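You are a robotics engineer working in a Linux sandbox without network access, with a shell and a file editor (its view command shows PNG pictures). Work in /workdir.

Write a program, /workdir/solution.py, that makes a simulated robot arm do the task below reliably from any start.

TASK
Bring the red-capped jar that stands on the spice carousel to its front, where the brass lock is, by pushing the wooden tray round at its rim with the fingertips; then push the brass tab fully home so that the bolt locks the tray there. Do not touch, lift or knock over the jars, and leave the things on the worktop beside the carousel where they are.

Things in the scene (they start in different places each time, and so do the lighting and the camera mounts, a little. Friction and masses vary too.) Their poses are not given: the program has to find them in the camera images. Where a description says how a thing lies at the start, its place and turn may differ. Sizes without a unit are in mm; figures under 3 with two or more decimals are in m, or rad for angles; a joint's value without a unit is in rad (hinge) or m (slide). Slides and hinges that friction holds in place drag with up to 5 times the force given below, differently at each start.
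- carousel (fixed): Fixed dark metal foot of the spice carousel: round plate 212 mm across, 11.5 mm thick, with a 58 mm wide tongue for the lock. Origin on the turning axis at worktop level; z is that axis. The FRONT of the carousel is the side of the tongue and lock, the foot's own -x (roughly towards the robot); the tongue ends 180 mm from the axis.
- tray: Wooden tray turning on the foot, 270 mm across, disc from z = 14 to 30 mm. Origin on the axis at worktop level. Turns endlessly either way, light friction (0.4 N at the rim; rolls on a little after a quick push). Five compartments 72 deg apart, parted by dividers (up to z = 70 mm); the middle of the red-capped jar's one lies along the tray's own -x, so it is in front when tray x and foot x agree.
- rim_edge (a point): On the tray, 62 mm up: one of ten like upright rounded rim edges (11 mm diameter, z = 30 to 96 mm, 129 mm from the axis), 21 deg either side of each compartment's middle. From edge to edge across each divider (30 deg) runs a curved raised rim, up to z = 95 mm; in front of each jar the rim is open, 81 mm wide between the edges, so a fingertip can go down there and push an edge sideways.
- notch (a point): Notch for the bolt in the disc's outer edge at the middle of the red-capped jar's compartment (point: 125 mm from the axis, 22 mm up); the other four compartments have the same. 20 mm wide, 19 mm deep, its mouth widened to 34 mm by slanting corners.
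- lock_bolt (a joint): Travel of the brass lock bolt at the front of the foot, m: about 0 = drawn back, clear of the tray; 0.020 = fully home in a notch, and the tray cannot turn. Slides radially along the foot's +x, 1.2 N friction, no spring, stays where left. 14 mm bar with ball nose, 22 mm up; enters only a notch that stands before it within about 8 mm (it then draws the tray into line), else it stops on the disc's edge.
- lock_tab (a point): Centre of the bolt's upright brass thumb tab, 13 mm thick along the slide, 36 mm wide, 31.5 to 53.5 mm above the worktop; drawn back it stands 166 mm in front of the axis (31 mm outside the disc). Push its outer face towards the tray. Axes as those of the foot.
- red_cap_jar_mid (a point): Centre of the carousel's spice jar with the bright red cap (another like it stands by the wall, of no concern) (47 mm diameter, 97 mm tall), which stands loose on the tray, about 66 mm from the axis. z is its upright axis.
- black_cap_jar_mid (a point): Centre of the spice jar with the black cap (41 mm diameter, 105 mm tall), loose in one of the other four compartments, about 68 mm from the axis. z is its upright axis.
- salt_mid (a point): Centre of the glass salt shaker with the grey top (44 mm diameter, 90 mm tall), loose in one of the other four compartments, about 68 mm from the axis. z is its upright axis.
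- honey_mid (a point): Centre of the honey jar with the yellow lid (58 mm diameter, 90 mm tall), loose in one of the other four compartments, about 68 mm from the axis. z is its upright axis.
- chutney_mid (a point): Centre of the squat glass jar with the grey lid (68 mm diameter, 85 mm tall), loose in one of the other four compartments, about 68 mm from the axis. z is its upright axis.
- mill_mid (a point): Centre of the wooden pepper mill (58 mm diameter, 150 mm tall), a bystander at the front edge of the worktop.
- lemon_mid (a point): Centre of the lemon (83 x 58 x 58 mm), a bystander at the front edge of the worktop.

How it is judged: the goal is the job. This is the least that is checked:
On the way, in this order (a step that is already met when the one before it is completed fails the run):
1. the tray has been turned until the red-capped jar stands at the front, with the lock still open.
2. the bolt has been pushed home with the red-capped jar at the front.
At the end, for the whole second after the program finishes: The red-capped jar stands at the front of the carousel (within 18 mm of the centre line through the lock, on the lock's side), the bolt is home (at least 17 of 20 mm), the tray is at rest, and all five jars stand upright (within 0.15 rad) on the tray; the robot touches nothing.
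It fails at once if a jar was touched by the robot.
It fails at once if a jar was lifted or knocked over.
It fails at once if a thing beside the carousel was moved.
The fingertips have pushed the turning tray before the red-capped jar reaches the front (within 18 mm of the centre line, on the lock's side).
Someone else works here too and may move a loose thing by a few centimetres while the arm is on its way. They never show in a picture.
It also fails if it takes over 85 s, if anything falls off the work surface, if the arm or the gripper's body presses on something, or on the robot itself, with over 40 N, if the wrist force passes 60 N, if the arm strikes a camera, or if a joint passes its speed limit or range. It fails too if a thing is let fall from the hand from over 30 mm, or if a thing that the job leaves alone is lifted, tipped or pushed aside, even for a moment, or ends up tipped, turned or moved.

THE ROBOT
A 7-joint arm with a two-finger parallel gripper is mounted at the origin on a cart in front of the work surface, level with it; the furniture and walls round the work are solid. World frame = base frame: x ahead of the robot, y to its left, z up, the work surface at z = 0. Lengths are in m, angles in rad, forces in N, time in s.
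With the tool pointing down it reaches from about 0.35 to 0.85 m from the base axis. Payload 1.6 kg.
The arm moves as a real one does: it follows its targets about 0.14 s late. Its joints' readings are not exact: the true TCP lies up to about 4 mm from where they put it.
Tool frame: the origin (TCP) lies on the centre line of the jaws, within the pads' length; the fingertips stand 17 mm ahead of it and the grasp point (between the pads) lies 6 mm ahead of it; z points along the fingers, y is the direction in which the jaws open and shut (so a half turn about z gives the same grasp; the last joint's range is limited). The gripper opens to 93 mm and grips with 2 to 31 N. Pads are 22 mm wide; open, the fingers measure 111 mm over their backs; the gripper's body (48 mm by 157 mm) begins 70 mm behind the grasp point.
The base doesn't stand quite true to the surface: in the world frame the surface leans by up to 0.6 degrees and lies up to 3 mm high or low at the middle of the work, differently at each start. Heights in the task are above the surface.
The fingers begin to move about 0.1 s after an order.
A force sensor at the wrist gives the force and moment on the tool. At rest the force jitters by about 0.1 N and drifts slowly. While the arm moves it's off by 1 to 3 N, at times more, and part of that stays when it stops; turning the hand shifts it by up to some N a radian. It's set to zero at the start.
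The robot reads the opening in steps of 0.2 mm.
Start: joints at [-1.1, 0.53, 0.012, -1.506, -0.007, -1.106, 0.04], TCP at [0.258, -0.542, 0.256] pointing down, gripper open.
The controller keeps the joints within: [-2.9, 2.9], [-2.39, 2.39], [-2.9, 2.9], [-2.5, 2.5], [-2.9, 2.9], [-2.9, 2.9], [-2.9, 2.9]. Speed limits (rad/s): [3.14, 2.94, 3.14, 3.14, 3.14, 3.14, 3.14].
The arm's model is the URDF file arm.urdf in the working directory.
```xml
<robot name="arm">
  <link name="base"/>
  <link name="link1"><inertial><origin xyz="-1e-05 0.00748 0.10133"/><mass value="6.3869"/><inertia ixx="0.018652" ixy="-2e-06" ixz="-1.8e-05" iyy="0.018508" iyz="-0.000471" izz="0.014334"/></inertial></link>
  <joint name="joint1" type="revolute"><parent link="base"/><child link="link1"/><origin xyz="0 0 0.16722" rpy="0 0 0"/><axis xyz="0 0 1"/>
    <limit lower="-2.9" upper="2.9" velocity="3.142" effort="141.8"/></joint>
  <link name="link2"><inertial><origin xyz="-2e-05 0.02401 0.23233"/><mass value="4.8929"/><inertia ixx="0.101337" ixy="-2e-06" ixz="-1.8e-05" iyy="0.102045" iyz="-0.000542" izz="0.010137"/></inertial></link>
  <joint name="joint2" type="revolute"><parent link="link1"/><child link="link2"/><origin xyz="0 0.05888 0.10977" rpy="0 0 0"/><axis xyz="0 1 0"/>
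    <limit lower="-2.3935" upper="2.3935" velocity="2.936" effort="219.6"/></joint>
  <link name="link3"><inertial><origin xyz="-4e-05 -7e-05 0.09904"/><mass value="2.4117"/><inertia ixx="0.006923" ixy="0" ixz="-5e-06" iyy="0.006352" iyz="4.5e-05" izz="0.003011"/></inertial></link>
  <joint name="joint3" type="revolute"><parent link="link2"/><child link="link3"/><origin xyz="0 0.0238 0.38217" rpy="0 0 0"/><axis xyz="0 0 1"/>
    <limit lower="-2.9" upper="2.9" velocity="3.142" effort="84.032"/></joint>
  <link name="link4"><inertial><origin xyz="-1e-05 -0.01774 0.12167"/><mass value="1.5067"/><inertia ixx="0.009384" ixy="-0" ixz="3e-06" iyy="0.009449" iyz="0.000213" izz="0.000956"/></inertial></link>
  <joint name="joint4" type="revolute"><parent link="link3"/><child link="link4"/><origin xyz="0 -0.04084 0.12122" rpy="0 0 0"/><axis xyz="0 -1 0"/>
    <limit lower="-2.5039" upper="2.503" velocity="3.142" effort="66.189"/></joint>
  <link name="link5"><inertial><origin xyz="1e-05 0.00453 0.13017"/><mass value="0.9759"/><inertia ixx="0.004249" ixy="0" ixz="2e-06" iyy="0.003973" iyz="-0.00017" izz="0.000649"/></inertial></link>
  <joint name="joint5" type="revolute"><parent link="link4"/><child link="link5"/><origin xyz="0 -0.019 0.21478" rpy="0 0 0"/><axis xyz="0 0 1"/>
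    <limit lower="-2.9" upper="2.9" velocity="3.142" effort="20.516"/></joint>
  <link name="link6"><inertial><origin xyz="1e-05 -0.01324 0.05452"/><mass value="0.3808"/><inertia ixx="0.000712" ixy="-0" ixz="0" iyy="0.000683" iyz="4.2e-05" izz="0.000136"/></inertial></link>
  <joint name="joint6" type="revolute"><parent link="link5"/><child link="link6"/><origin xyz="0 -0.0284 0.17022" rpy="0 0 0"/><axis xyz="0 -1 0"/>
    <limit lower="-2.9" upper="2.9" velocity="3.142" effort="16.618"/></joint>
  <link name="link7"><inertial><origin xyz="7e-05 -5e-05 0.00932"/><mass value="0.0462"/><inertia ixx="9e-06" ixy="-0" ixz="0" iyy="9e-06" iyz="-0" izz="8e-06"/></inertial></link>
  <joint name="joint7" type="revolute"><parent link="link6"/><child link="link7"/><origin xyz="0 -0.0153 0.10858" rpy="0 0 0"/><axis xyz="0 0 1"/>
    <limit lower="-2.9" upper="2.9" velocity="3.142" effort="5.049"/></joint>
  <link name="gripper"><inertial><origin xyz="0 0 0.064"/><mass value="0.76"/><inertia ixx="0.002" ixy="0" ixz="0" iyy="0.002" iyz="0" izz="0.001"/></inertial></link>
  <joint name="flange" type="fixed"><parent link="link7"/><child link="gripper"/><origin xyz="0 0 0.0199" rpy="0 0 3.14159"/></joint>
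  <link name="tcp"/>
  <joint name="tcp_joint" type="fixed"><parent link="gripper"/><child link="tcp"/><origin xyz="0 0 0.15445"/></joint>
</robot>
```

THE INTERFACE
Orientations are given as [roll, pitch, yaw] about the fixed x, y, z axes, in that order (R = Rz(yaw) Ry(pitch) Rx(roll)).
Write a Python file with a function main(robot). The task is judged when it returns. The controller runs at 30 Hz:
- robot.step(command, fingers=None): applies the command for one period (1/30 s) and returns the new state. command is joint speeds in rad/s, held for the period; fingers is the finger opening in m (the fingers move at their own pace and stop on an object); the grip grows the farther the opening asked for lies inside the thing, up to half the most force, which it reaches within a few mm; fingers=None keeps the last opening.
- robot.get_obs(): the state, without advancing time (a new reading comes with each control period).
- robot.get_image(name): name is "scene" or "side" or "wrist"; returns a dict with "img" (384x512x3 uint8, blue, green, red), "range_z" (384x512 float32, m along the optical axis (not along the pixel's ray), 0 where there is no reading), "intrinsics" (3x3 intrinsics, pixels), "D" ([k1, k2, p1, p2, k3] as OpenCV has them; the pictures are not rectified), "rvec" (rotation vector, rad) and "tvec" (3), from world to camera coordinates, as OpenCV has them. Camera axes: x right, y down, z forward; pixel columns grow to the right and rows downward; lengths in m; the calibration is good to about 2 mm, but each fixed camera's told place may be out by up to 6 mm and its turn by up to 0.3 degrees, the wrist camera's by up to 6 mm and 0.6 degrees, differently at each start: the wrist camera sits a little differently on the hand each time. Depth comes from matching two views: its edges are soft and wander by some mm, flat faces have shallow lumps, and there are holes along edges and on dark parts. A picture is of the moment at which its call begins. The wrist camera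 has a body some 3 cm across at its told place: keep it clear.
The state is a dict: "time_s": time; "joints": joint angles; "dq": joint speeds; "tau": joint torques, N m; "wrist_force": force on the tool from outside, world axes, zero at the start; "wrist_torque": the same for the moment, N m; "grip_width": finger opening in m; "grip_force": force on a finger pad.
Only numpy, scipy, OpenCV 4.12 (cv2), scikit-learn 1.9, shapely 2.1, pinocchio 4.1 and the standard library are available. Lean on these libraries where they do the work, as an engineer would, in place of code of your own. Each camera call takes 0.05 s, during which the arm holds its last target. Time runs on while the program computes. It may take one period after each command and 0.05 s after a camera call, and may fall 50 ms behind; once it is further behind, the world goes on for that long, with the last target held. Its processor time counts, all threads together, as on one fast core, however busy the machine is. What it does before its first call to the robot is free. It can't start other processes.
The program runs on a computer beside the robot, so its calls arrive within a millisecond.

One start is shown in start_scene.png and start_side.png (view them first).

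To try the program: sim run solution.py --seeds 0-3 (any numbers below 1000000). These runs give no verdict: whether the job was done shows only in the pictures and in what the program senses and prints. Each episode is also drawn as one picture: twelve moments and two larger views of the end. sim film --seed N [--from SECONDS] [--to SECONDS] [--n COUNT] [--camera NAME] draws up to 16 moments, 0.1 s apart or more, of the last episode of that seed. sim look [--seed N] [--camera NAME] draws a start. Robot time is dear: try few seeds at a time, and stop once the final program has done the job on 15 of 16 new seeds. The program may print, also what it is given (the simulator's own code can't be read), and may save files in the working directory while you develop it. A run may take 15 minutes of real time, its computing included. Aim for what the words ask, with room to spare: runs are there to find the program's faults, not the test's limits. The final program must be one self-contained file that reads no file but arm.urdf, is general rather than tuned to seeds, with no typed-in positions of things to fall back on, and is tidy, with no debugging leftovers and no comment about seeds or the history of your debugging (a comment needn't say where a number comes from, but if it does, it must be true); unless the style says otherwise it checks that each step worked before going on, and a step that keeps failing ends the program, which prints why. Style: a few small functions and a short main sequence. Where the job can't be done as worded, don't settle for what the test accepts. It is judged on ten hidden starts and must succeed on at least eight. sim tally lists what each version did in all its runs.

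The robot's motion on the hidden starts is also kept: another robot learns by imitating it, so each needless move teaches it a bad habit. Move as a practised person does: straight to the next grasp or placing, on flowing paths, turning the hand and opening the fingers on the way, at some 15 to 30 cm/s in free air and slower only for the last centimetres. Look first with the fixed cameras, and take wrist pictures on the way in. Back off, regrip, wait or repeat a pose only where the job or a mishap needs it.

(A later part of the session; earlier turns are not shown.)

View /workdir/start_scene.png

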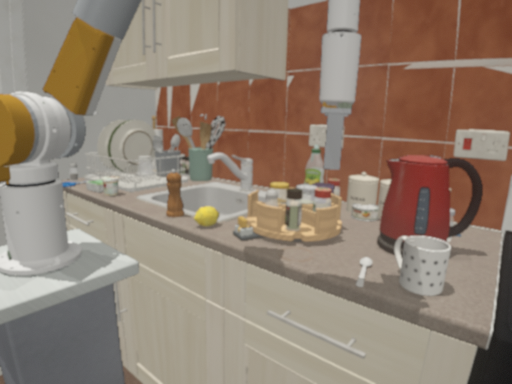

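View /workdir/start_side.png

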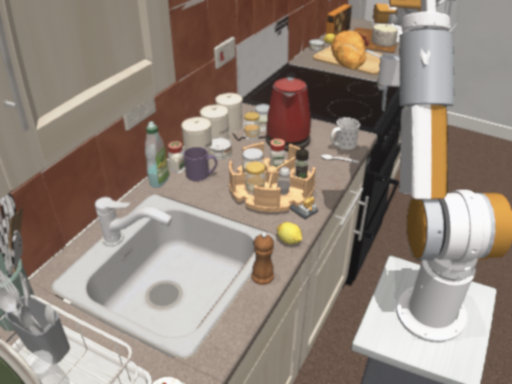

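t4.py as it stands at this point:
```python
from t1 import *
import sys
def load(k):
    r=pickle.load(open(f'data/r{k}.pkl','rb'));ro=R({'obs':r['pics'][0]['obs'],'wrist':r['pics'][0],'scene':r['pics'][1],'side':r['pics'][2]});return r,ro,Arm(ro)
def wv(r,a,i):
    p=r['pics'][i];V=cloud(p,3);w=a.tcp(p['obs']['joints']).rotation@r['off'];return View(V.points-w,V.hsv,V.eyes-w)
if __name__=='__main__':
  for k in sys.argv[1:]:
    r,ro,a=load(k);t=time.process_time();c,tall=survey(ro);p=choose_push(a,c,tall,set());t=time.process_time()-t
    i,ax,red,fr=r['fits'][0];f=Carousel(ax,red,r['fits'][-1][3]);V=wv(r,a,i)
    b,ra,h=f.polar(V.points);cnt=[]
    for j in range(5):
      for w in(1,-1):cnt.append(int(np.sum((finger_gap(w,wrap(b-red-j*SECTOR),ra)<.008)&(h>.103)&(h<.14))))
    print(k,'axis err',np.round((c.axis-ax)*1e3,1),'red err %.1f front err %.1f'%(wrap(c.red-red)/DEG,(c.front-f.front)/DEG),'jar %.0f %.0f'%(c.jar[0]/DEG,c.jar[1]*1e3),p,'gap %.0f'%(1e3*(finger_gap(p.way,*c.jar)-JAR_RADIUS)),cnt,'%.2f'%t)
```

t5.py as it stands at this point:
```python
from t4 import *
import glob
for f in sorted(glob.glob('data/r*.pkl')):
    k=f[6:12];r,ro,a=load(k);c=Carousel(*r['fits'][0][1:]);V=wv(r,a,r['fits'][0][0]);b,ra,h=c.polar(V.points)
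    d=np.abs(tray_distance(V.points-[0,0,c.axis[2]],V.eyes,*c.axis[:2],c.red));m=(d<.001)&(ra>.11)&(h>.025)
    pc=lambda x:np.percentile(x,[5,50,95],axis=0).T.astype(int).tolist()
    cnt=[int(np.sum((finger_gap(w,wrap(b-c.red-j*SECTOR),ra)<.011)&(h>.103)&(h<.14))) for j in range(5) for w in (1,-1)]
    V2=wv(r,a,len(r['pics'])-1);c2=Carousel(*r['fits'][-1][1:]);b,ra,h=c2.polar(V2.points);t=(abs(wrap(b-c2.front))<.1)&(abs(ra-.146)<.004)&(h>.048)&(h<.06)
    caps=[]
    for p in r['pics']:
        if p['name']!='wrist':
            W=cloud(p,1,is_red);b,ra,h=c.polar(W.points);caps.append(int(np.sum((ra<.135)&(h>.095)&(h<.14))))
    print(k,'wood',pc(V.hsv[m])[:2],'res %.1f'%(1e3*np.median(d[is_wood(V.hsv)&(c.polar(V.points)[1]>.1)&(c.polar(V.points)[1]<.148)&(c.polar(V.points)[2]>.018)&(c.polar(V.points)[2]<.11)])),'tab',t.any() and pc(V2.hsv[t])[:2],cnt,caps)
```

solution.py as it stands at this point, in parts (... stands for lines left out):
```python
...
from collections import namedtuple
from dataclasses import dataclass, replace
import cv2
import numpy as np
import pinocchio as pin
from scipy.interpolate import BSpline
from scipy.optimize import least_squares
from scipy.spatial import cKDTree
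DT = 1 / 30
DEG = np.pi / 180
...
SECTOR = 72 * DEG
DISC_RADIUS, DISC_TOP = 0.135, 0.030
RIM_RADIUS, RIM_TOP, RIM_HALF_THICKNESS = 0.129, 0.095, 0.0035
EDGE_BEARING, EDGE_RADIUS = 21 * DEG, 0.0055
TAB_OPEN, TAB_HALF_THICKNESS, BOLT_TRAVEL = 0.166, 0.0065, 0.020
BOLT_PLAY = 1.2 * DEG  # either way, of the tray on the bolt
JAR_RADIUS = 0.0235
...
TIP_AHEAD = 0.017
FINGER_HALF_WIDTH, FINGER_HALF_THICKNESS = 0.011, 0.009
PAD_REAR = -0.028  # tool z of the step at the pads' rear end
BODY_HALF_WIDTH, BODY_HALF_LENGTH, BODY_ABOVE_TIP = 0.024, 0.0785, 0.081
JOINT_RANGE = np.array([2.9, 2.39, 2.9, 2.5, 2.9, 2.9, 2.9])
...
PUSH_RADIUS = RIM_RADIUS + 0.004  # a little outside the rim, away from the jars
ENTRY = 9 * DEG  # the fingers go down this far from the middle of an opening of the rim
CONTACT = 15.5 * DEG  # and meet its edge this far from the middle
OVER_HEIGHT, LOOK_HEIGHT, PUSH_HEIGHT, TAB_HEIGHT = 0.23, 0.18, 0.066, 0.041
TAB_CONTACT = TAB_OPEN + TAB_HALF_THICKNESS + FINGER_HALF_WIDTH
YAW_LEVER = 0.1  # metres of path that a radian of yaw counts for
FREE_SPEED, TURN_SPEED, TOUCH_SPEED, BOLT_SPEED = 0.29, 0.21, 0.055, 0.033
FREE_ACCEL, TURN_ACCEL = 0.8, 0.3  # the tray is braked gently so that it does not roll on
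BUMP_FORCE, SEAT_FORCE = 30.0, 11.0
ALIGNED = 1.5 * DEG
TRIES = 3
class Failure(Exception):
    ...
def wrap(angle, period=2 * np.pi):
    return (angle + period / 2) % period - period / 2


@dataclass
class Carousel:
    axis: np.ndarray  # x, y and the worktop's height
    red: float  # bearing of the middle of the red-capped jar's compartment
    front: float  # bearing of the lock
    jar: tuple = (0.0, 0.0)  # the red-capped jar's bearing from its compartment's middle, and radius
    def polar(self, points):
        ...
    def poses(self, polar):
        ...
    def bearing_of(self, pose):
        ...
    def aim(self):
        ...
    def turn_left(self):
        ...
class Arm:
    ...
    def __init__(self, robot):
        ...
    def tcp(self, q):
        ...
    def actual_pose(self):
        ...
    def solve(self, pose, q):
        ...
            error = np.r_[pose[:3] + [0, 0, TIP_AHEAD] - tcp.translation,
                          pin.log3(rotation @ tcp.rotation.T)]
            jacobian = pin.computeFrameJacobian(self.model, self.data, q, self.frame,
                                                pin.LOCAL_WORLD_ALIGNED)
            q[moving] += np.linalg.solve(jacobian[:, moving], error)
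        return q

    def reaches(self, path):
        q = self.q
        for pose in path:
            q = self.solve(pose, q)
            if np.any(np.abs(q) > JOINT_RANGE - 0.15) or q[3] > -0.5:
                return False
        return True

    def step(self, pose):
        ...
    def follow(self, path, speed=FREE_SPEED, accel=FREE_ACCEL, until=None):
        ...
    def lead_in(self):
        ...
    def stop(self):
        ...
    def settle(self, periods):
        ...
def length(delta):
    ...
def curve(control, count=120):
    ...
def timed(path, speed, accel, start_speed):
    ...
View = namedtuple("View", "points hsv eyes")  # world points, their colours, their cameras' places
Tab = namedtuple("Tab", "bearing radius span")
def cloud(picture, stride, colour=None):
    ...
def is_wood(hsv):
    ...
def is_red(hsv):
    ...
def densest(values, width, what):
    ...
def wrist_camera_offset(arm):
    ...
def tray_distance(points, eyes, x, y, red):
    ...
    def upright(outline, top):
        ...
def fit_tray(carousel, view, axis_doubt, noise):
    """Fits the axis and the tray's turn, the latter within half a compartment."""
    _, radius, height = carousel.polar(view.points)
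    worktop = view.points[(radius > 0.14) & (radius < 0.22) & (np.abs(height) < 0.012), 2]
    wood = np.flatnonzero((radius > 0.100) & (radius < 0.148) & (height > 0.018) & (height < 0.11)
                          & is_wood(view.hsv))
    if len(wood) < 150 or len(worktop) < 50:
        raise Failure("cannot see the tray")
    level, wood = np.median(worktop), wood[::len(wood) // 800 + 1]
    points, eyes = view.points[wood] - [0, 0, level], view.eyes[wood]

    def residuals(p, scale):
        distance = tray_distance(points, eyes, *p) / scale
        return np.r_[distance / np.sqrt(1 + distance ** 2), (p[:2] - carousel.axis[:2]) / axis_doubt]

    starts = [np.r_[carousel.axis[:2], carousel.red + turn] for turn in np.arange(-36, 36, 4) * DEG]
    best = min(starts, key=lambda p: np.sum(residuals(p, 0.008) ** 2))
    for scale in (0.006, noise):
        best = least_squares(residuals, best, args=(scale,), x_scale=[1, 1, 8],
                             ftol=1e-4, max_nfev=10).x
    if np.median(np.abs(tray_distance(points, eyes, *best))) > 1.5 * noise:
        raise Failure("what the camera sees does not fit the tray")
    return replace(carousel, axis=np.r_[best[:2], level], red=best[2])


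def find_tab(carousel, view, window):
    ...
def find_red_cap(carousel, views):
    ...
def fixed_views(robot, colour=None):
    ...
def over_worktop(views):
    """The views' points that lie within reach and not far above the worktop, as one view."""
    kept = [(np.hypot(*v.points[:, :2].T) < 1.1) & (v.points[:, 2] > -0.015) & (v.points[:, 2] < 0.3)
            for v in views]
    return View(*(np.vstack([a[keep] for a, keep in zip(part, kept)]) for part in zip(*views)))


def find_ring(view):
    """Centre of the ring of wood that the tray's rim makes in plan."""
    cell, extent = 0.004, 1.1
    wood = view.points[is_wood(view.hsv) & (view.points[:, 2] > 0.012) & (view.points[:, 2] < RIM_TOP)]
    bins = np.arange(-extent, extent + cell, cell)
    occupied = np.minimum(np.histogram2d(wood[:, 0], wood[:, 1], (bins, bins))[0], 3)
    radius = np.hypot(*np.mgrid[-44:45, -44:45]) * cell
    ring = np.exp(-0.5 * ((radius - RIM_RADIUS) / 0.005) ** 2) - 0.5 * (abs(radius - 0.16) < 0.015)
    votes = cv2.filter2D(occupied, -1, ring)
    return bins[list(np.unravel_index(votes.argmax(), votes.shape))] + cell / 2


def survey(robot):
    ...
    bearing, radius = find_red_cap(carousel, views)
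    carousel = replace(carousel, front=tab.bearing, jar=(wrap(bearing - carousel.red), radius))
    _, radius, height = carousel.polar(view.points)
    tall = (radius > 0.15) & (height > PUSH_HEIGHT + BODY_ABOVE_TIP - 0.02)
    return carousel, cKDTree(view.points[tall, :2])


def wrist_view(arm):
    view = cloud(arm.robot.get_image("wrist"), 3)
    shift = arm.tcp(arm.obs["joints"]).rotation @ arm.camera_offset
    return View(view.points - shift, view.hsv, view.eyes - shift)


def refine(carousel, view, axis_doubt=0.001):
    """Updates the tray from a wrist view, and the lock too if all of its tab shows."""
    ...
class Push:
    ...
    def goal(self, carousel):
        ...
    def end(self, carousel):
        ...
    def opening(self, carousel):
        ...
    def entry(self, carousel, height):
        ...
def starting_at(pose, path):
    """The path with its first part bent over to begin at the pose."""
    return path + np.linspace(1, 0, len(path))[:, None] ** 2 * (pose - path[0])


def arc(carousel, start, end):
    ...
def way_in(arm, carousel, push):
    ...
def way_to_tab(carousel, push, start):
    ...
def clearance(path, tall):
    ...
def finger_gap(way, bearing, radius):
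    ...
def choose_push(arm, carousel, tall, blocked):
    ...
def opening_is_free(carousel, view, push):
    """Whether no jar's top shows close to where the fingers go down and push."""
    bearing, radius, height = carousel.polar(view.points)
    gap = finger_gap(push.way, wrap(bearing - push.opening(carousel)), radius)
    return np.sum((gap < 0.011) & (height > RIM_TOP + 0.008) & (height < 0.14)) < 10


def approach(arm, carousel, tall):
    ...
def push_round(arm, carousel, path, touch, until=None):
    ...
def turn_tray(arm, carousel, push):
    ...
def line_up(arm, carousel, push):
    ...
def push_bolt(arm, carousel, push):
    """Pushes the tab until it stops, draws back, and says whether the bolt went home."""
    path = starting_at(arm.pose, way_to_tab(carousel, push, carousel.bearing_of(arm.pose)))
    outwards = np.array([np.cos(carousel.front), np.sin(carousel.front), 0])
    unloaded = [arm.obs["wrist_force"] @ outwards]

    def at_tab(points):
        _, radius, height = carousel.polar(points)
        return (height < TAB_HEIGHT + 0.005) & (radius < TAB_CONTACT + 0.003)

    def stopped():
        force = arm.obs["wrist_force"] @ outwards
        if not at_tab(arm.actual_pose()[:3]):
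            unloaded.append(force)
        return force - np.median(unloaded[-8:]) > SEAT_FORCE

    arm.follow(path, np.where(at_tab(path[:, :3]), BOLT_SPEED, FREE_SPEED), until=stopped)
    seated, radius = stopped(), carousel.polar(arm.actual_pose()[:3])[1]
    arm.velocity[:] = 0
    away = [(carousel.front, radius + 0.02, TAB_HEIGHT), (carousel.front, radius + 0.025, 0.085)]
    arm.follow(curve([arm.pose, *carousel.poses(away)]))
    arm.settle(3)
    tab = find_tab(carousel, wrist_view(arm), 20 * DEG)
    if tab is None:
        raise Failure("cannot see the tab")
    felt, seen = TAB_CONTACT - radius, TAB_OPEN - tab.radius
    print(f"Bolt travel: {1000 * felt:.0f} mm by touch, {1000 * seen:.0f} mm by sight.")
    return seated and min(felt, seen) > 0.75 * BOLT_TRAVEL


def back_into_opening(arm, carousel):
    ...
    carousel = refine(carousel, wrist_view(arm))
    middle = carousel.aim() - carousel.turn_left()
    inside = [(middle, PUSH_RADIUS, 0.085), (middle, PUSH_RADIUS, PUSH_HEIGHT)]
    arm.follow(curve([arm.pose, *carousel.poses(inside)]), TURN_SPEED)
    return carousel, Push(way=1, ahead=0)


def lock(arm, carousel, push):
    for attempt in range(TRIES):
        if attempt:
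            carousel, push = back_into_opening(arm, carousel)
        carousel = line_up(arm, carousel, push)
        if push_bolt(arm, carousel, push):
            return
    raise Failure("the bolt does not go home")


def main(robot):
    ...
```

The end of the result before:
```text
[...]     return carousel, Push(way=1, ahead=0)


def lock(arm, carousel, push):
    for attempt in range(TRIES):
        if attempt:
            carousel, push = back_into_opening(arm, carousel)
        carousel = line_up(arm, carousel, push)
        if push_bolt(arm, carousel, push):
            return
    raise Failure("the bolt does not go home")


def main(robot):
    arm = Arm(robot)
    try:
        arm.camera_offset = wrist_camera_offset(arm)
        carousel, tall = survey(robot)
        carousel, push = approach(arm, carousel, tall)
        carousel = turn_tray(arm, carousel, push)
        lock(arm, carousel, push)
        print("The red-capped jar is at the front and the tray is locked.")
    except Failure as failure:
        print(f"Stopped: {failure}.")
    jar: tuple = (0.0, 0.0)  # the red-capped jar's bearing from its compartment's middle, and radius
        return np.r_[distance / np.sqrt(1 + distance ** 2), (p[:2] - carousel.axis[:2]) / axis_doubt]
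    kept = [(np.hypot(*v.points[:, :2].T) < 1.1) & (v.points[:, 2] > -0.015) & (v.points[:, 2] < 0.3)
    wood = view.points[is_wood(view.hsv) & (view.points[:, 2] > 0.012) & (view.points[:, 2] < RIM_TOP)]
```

```bash
cd /workdir; python - <<'E'
s=open('solution.py').read()
def rep(a,b,n=1):
    global s
    assert s.count(a)==n,(a,s.count(a));s=s.replace(a,b)
def between(a,b,new):
    global s
    i=s.index(a);j=s.index(b,i);s=s[:i]+new+s[j:]
between("    worktop = view.points[(radius > 0.14)","    points, eyes = view",'''    wood = is_wood(view.hsv) & (radius < 0.148) & (height > 0.018) & (height < 0.11)
    floor = view.points[wood & (radius < 0.125) & (height < DISC_TOP + 0.012), 2]
    level = densest(floor[::len(floor) // 400 + 1], noise, "the tray's floor") - DISC_TOP
    wood = np.flatnonzero(wood & (radius > 0.100))
    if len(wood) < 150:
        raise Failure("cannot see the tray")
    wood = wood[::len(wood) // 800 + 1]
''')
rep('"""Fits the axis and the tray\'s turn, the latter within half a compartment."""','"""Fits the axis, its height and the tray\'s turn, the last within half a compartment."""')
rep('''        return np.r_[distance / np.sqrt(1 + distance ** 2), (p[:2] - carousel.axis[:2]) / axis_doubt]''','''        drift = (p[:2] - carousel.axis[:2]) / axis_doubt
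        return np.r_[distance / np.sqrt(1 + distance ** 2), drift]''')
rep('''    return np.sum((gap < 0.011) & (height > RIM_TOP + 0.008) & (height < 0.14)) < 10
''','''    close = view.points[(gap < 0.011) & (height > RIM_TOP + 0.008) & (height < 0.14)]
    neighbours = cKDTree(close).query_ball_point(close, 0.005, return_length=True)
    return not np.any(neighbours >= 8)  # a surface gives dense points, a depth edge sparse ones
''')
rep("# the red-capped jar's bearing from its compartment's middle, and radius","# that jar's bearing from the compartment's middle, and its radius")
rep('''    kept = [(np.hypot(*v.points[:, :2].T) < 1.1) & (v.points[:, 2] > -0.015) & (v.points[:, 2] < 0.3)
            for v in views]''','''    kept = [(np.hypot(x, y) < 1.1) & (z > 0.012) & (z < 0.3)
            for x, y, z in (view.points.T for view in views)]''')
rep("is_wood(view.hsv) & (view.points[:, 2] > 0.012) & (view.points[:, 2] < RIM_TOP)","is_wood(view.hsv) & (view.points[:, 2] < RIM_TOP)")
rep("min(felt, seen) > 0.75 * BOLT_TRAVEL","(felt + seen) / 2 > 0.85 * BOLT_TRAVEL")
rep('''    def reaches(self, path):
''','''    def reaches(self, path):
        """Whether the joints stay well within range, and the elbow bent, along the path."""
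''')
rep('''def lock(arm, carousel, push):
''','''def lock(arm, carousel, push):
    """Pushes the bolt home; if it stops on the disc, lines the tray up afresh and tries again."""
''')
rep('''def wrist_view(arm):
''','''def wrist_view(arm):
    """A wrist picture's points, corrected for the way the camera sits on the hand."""
''')
rep('''"""The path with its first part bent over to begin at the pose."""''','''"""The path bent over to begin at the pose, with its end left in place."""''')
s=s.replace("turn_left","turn_to_go")
open('solution.py','w').write(s)
E
sed -i 's/turn_left/turn_to_go/' dbg_tail.py; awk 'length>100' solution.py
cat > t7.py <<'E'
from t4 import *
import glob
for f in sorted(glob.glob('data/r*.pkl')):
    k=f[6:12];r,ro,a=load(k);c,tall=survey(ro);out=[c.axis[2]*1e3]
    for n,(i,ax,red,fr) in enumerate(r['fits']):
        V=wv(r,a,i);g=refine(c if n==0 else replace(c,axis=ax,red=red),V,.005 if n==0 else .001);out+=[(ax[2]*1e3,g.axis[2]*1e3,wrap(g.red-red)/DEG)]
        if n==0:fr_=''.join('.X'[not opening_is_free(g,V,Push(w,j))] for j in range(5) for w in(1,-1))
    print(k,'%.1f'%out[0],np.round(out[1:],1).tolist(),fr_,np.round([c.jar[0]/DEG,c.jar[1]*1e3]))
E
OMP_NUM_THREADS=1 python t7.py
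```

```text
0dd3c0 -3.7 [[0.2, 0.7, 0.0], [0.7, 0.4, 0.0], [0.8, 0.1, -0.1]] .X........ [-6. 94.]
45e6cc 4.6 [[3.4, 2.5, -0.0], [2.7, 2.4, -0.0], [4.8, 1.7, -0.1]] .......... [-9. 63.]
60afc8 3.0 [[2.0, 1.8, 0.1], [2.9, 2.3, 0.2], [2.0, 1.6, 0.2]] .......... [ 8. 78.]
7b3e86 3.3 [[2.0, 1.7, 0.1], [2.5, 2.1, -0.1], [1.2, 1.8, 0.2]] .......... [ 1. 75.]
8910d8 -2.6 [[0.4, 1.1, -0.1], [1.3, 1.2, 0.0], [4.9, 1.0, -0.0]] XX........ [ 4. 86.]
90e251 4.3 [[3.6, 4.4, 0.1], [4.1, 3.7, 0.0], [2.9, 3.2, 0.1]] .......... [-10.  94.]
910d1c 6.0 [[3.8, 3.5, -0.1], [4.7, 4.5, -0.1], [4.8, 4.6, -0.0]] .......... [ 1. 72.]
987554 -1.9 [[-1.8, -1.3, 0.1], [-2.3, -1.0, 0.1], [-2.4, -0.8, 0.2]] .......... [-13.  84.]
bf4dd7 4.3 [[5.6, 5.2, 0.1], [5.7, 5.7, 0.0], [5.3, 5.3, -0.0]] .......... [ 0. 75.]
```

```bash
cd /workdir; sim run solution.py --seeds 100-115 | tee final.txt
```

```text
seed 100: ran (9.02 s, 0.07 s of it while the program computed)
  peaks (forces smoothed over 0.04 s; joint_speed as a share of its limit): {'wrist_N': 21.38, 'joint_speed': 0.56}
  printed:
    Bolt travel: 20 mm by touch, 21 mm by sight.
    The red-capped jar is at the front and the tray is locked.
seed 101: ran (11.28 s, 0.37 s of it while the program computed)
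  peaks (forces smoothed over 0.04 s; joint_speed as a share of its limit): {'wrist_N': 18.69, 'joint_speed': 0.6}
  printed:
    Bolt travel: 20 mm by touch, 21 mm by sight.
    The red-capped jar is at the front and the tray is locked.
seed 102: ran (11.17 s, 0.16 s of it while the program computed)
  peaks (forces smoothed over 0.04 s; joint_speed as a share of its limit): {'wrist_N': 20.53, 'joint_speed': 0.57}
  printed:
    Bolt travel: 21 mm by touch, 21 mm by sight.
    The red-capped jar is at the front and the tray is locked.
seed 103: ran (9.82 s, 0.17 s of it while the program computed)
  peaks (forces smoothed over 0.04 s; joint_speed as a share of its limit): {'wrist_N': 20.0, 'joint_speed': 0.5}
  printed:
    Bolt travel: 20 mm by touch, 20 mm by sight.
    The red-capped jar is at the front and the tray is locked.
seed 104: ran (10.37 s, 0.16 s of it while the program computed)
  peaks (forces smoothed over 0.04 s; joint_speed as a share of its limit): {'wrist_N': 19.91, 'joint_speed': 0.58}
  printed:
    Bolt travel: 20 mm by touch, 21 mm by sight.
    The red-capped jar is at the front and the tray is locked.
seed 105: ran (11.37 s, 0.19 s of it while the program computed)
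  peaks (forces smoothed over 0.04 s; joint_speed as a share of its limit): {'wrist_N': 21.57, 'joint_speed': 0.59}
  printed:
    Bolt travel: 18 mm by touch, 19 mm by sight.
    The red-capped jar is at the front and the tray is locked.
seed 106: ran (9.32 s, 0.1 s of it while the program computed)
  peaks (forces smoothed over 0.04 s; joint_speed as a share of its limit): {'wrist_N': 20.5, 'joint_speed': 0.59}
  printed:
    Bolt travel: 20 mm by touch, 20 mm by sight.
    The red-capped jar is at the front and the tray is locked.
seed 107: ran (8.07 s, 0.15 s of it while the program computed)
  peaks (forces smoothed over 0.04 s; joint_speed as a share of its limit): {'wrist_N': 19.44, 'joint_speed': 0.39}
  printed:
    Bolt travel: 20 mm by touch, 21 mm by sight.
    The red-capped jar is at the front and the tray is locked.
seed 108: ran (1.45 s)
  peaks (forces smoothed over 0.04 s; joint_speed as a share of its limit): {'wrist_N': 0.02, 'joint_speed': 0.0}
  printed:
    Stopped: no opening of the rim can be pushed round safely.
seed 109: ran (11.02 s, 0.1 s of it while the program computed)
  peaks (forces smoothed over 0.04 s; joint_speed as a share of its limit): {'wrist_N': 22.08, 'joint_speed': 0.58}
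  printed:
    Bolt travel: 20 mm by touch, 21 mm by sight.
    The red-capped jar is at the front and the tray is locked.
seed 110: ran (9.56 s, 0.07 s of it while the program computed)
  peaks (forces smoothed over 0.04 s; joint_speed as a share of its limit): {'wrist_N': 20.44, 'joint_speed': 0.5}
  printed:
    Bolt travel: 20 mm by touch, 21 mm by sight.
    The red-capped jar is at the front and the tray is locked.
seed 111: ran (1.51 s, 0.06 s of it while the program computed)
  peaks (forces smoothed over 0.04 s; joint_speed as a share of its limit): {'wrist_N': 0.01, 'joint_speed': 0.0}
  printed:
    Stopped: no opening of the rim can be pushed round safely.
seed 112: ran (9.5 s, 0.13 s of it while the program computed)
  peaks (forces smoothed over 0.04 s; joint_speed as a share of its limit): {'wrist_N': 19.26, 'joint_speed': 0.5}
  printed:
    Bolt travel: 19 mm by touch, 20 mm by sight.
    The red-capped jar is at the front and the tray is locked.
seed 113: ran (9.44 s, 0.16 s of it while the program computed)
  peaks (forces smoothed over 0.04 s; joint_speed as a share of its limit): {'wrist_N': 20.88, 'joint_speed': 0.59}
  printed:
    Bolt travel: 19 mm by touch, 20 mm by sight.
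    The red-capped jar is at the front and the tray is locked.
seed 114: ran (2.96 s, 0.06 s of it while the program computed)
  peaks (forces smoothed over 0.04 s; joint_speed as a share of its limit): {'wrist_N': 1.08, 'joint_speed': 0.16}
  printed:
    Stopped: no opening of the rim can be pushed round safely.
seed 115: ran (10.97 s, 0.06 s of it while the program computed)
  peaks (forces smoothed over 0.04 s; joint_speed as a share of its limit): {'wrist_N': 17.89, 'joint_speed': 0.59}
  printed:
    Bolt travel: 20 mm by touch, 23 mm by sight.
    The red-capped jar is at the front and the tray is locked.
seed 100 drawn, picture: /workdir/pics/film_39_100.png
seed 101 drawn, picture: /workdir/pics/film_39_101.png
seed 102 drawn, picture: /workdir/pics/film_39_102.png
seed 103 drawn, picture: /workdir/pics/film_39_103.png
seed 104 drawn, picture: /workdir/pics/film_39_104.png
seed 105 drawn, picture: /workdir/pics/film_39_105.png
seed 106 drawn, picture: /workdir/pics/film_39_106.png
seed 107 drawn, picture: /workdir/pics/film_39_107.png
seed 109 drawn, picture: /workdir/pics/film_39_109.png
seed 110 drawn, picture: /workdir/pics/film_39_110.png
seed 112 drawn, picture: /workdir/pics/film_39_112.png
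seed 113 drawn, picture: /workdir/pics/film_39_113.png
seed 114 drawn, picture: /workdir/pics/film_39_114.png
seed 115 drawn, picture: /workdir/pics/film_39_115.png
16 run
```

```bash
cd /workdir; cat solution.py dbg_tail.py > dbg.py; sim run dbg.py --seeds 108,111,114
```

```bash
cd /workdir; cat > cs.py <<'E'
import cv2,numpy as np,glob,sys
fs=sorted(glob.glob(f'pics/film_{sys.argv[1]}_*.png'));o=[]
for f in fs:
    im=cv2.imread(f);t=np.hstack([cv2.resize(im[675:935,90:470],(292,200)),cv2.resize(im[825:975,820:1000],(240,200))]);cv2.putText(t,f.split('_')[-1][:-4],(5,190),0,.6,(0,255,0),2);o.append(t)
while len(o)%3:o.append(o[0]*0)
cv2.imwrite('b.png',np.vstack([np.hstack(o[i:i+3]) for i in range(0,len(o),3)]))
E
python cs.py 39
```

View /workdir/b.png

```text
seed 108: ran (1.45 s)
  peaks (forces smoothed over 0.04 s; joint_speed as a share of its limit): {'wrist_N': 0.02, 'joint_speed': 0.0}
  printed:
    off [-4.4 -0.5  2.9]
    Stopped: no opening of the rim can be pushed round safely.
    rec 43ab24
seed 111: ran (1.55 s, 0.1 s of it while the program computed)
  peaks (forces smoothed over 0.04 s; joint_speed as a share of its limit): {'wrist_N': 0.01, 'joint_speed': 0.0}
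  printed:
    off [-2.5  1.4 -0.5]
    Stopped: no opening of the rim can be pushed round safely.
    rec 478d7c
seed 114: ran (2.9 s)
  peaks (forces smoothed over 0.04 s; joint_speed as a share of its limit): {'wrist_N': 1.08, 'joint_speed': 0.16}
  printed:
    off [-2.2  0.2  2.7]
    survey [ 0.5595 -0.3413  0.0022] 163.8 jar 1 59 Push(way=-1, ahead=2) from 170 to 20
    fit t=1.32 [ 560.  -342.5    2.7] red 314.90 (was 314.14) front 166.40 left -148.50 [166.4 164.2  11. ]
    Stopped: no opening of the rim can be pushed round safely.
    rec c8a61b
seed 114 drawn, picture: /workdir/pics/film_42_114.png
3 run
```

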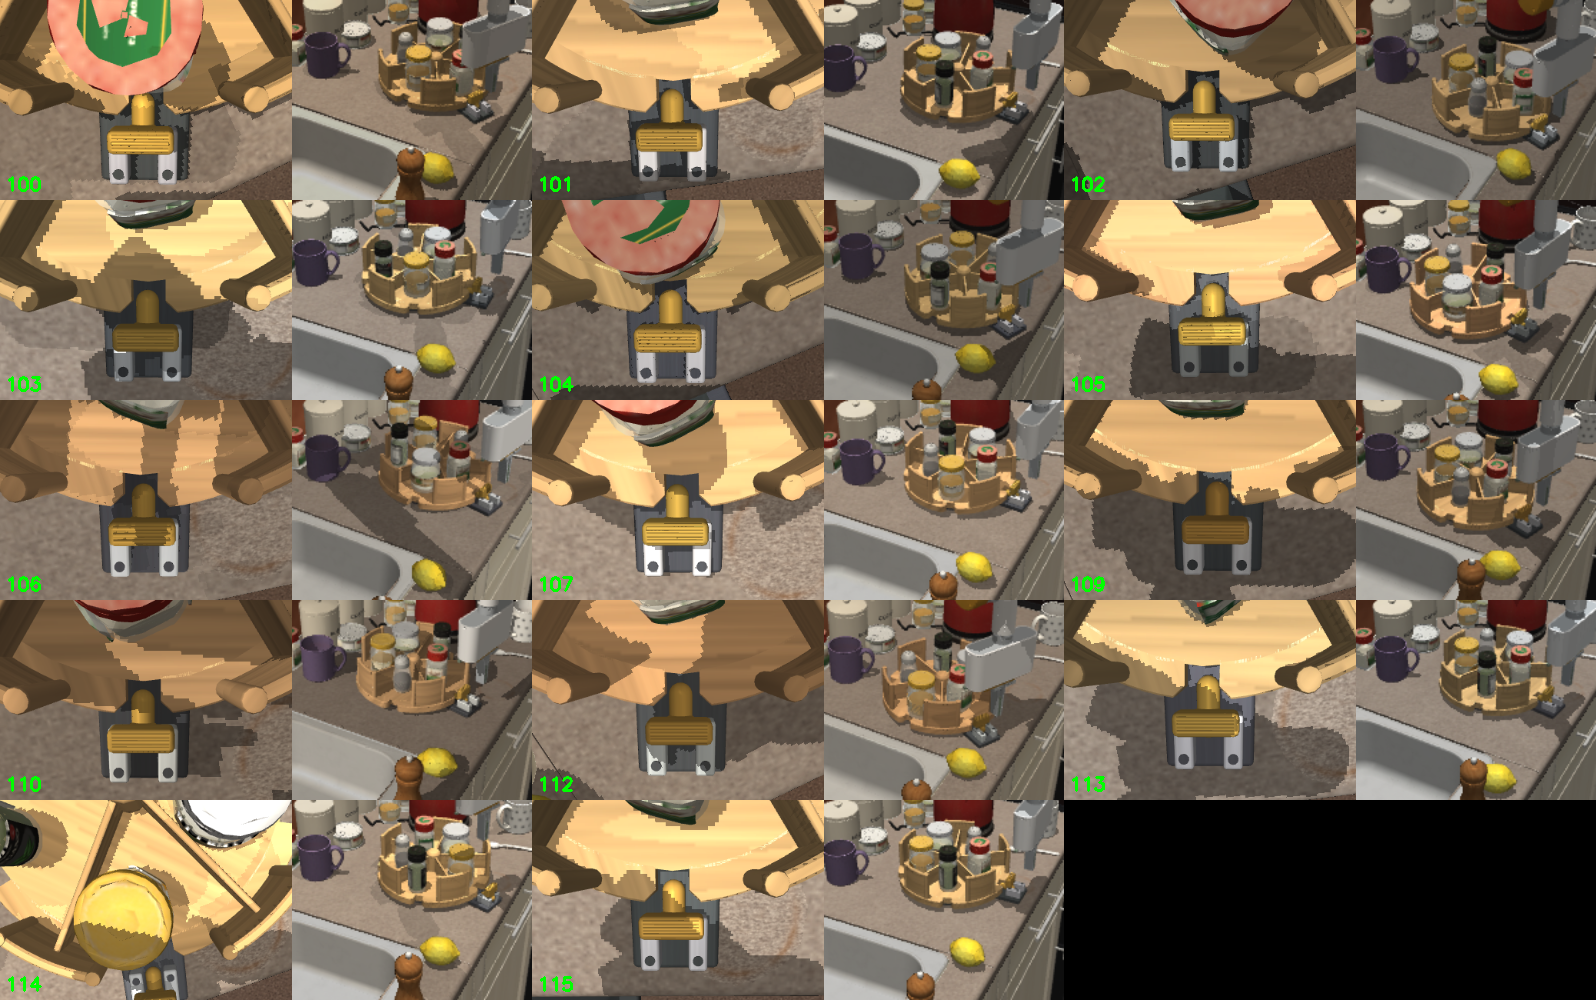

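```bash
cd /workdir; cat > t8.py <<'E'
from t4 import *
o=[]
for k in sys.argv[1:]:
    r,ro,a=load(k);c,tall=survey(ro);print(k,c.axis,c.red/DEG%360,c.front/DEG,c.jar)
    for way in(1,-1):
      for ah in range(-1,4):
        p=Push(way,ah);s,e=p.opening(c),p.end(c)
        parts=[way_in(a,c,p),arc(c,s-way*8*DEG,e),way_to_tab(c,p,e)];path=np.vstack(parts)[::10]
        print('  ',way,ah,'%.0f -> %.0f'%(s/DEG,e/DEG),'len %.2f'%length(np.diff(path,axis=0)).sum(),'clear',[round(1e3*min(.099,clearance(x[::5],tall))) for x in parts],a.reaches(path))
    V=over_worktop(fixed_views(ro));im=np.zeros((640,640,3),np.uint8);b,ra,h=c.polar(V.points)
    for p,z in sorted(zip(V.points[ra<.4].tolist(),h[ra<.4]),key=lambda t:t[1]):
        cv2.circle(im,(int(320-(p[1]-c.axis[1])*900),int(320-(p[0]-c.axis[0])*900)),1,(70,70,70) if z<.127 else cv2.applyColorMap(np.uint8([[min(255,(z-.1)*1700)]]),cv2.COLORMAP_TURBO)[0,0].tolist(),-1)
    cv2.circle(im,(320,320),int(.133*900),(255,255,255));o.append(im)
cv2.imwrite('a.png',np.hstack(o))
E
python t8.py 43ab24 478d7c c8a61b
```

View /workdir/a.png

```text
43ab24 [ 0.5789 -0.3092 -0.0001] 92.10294986566878 163.56534091891683 (np.float64(0.029502515097021842), np.float64(0.10313896320879733))
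   1 -1 20 -> 107 len 1.25 clear [99, 99, 99] True
   1 0 92 -> 179 len 1.01 clear [99, 99, 99] True
   1 1 164 -> 251 len 1.12 clear [99, 41, 22] True
   1 2 236 -> 323 len 1.41 clear [35, 41, -3] False
   1 3 308 -> 395 len 1.85 clear [43, 41, -5] False
   -1 -1 524 -> 220 len 2.10 clear [99, 41, 69] False
   -1 0 452 -> 148 len 1.91 clear [99, 41, 99] False
   -1 1 380 -> 76 len 2.09 clear [99, 41, 99] False
   -1 2 308 -> 4 len 2.18 clear [50, 41, 99] False
   -1 3 236 -> -68 len 2.26 clear [65, 41, 12] False
478d7c [ 0.5945 -0.2909  0.0062] 124.25219272073412 172.6149835002678 (np.float64(-0.054217570861013975), np.float64(0.10205055385480495))
   1 -1 52 -> 116 len 1.18 clear [99, 55, 99] True
   1 0 124 -> 188 len 0.90 clear [99, 60, 59] True
   1 1 196 -> 260 len 1.05 clear [29, 41, 22] True
   1 2 268 -> 332 len 1.43 clear [43, 19, 7] False
   1 3 340 -> 404 len 1.87 clear [38, 19, 11] False
   -1 -1 556 -> 229 len 2.20 clear [58, 19, 22] False
   -1 0 484 -> 157 len 2.01 clear [99, 19, 99] False
   -1 1 412 -> 85 len 2.21 clear [53, 19, 99] False
   -1 2 340 -> 13 len 2.35 clear [28, 20, 14] False
   -1 3 268 -> -59 len 2.41 clear [35, 19, 10] False
c8a61b [ 0.5595 -0.3413  0.0022] 314.13861826736866 163.76843009190745 (np.float64(0.0166573342495977), np.float64(0.0594900377310198))
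   1 -1 -118 -> 107 len 1.57 clear [15, 10, 99] False
   1 0 -46 -> 179 len 1.44 clear [1, 10, 99] False
   1 1 26 -> 251 len 1.69 clear [99, 16, 8] True
   1 2 98 -> 323 len 1.86 clear [99, 10, -22] False
   1 3 170 -> 395 len 1.99 clear [99, 10, -22] False
   -1 -1 386 -> 220 len 1.60 clear [99, 10, 67] False
   -1 0 314 -> 148 len 1.29 clear [24, 10, 99] False
   -1 1 242 -> 76 len 1.34 clear [44, 15, 99] True
   -1 2 170 -> 4 len 1.59 clear [99, 99, 99] True
   -1 3 98 -> -68 len 1.98 clear [99, 10, -18] False
```

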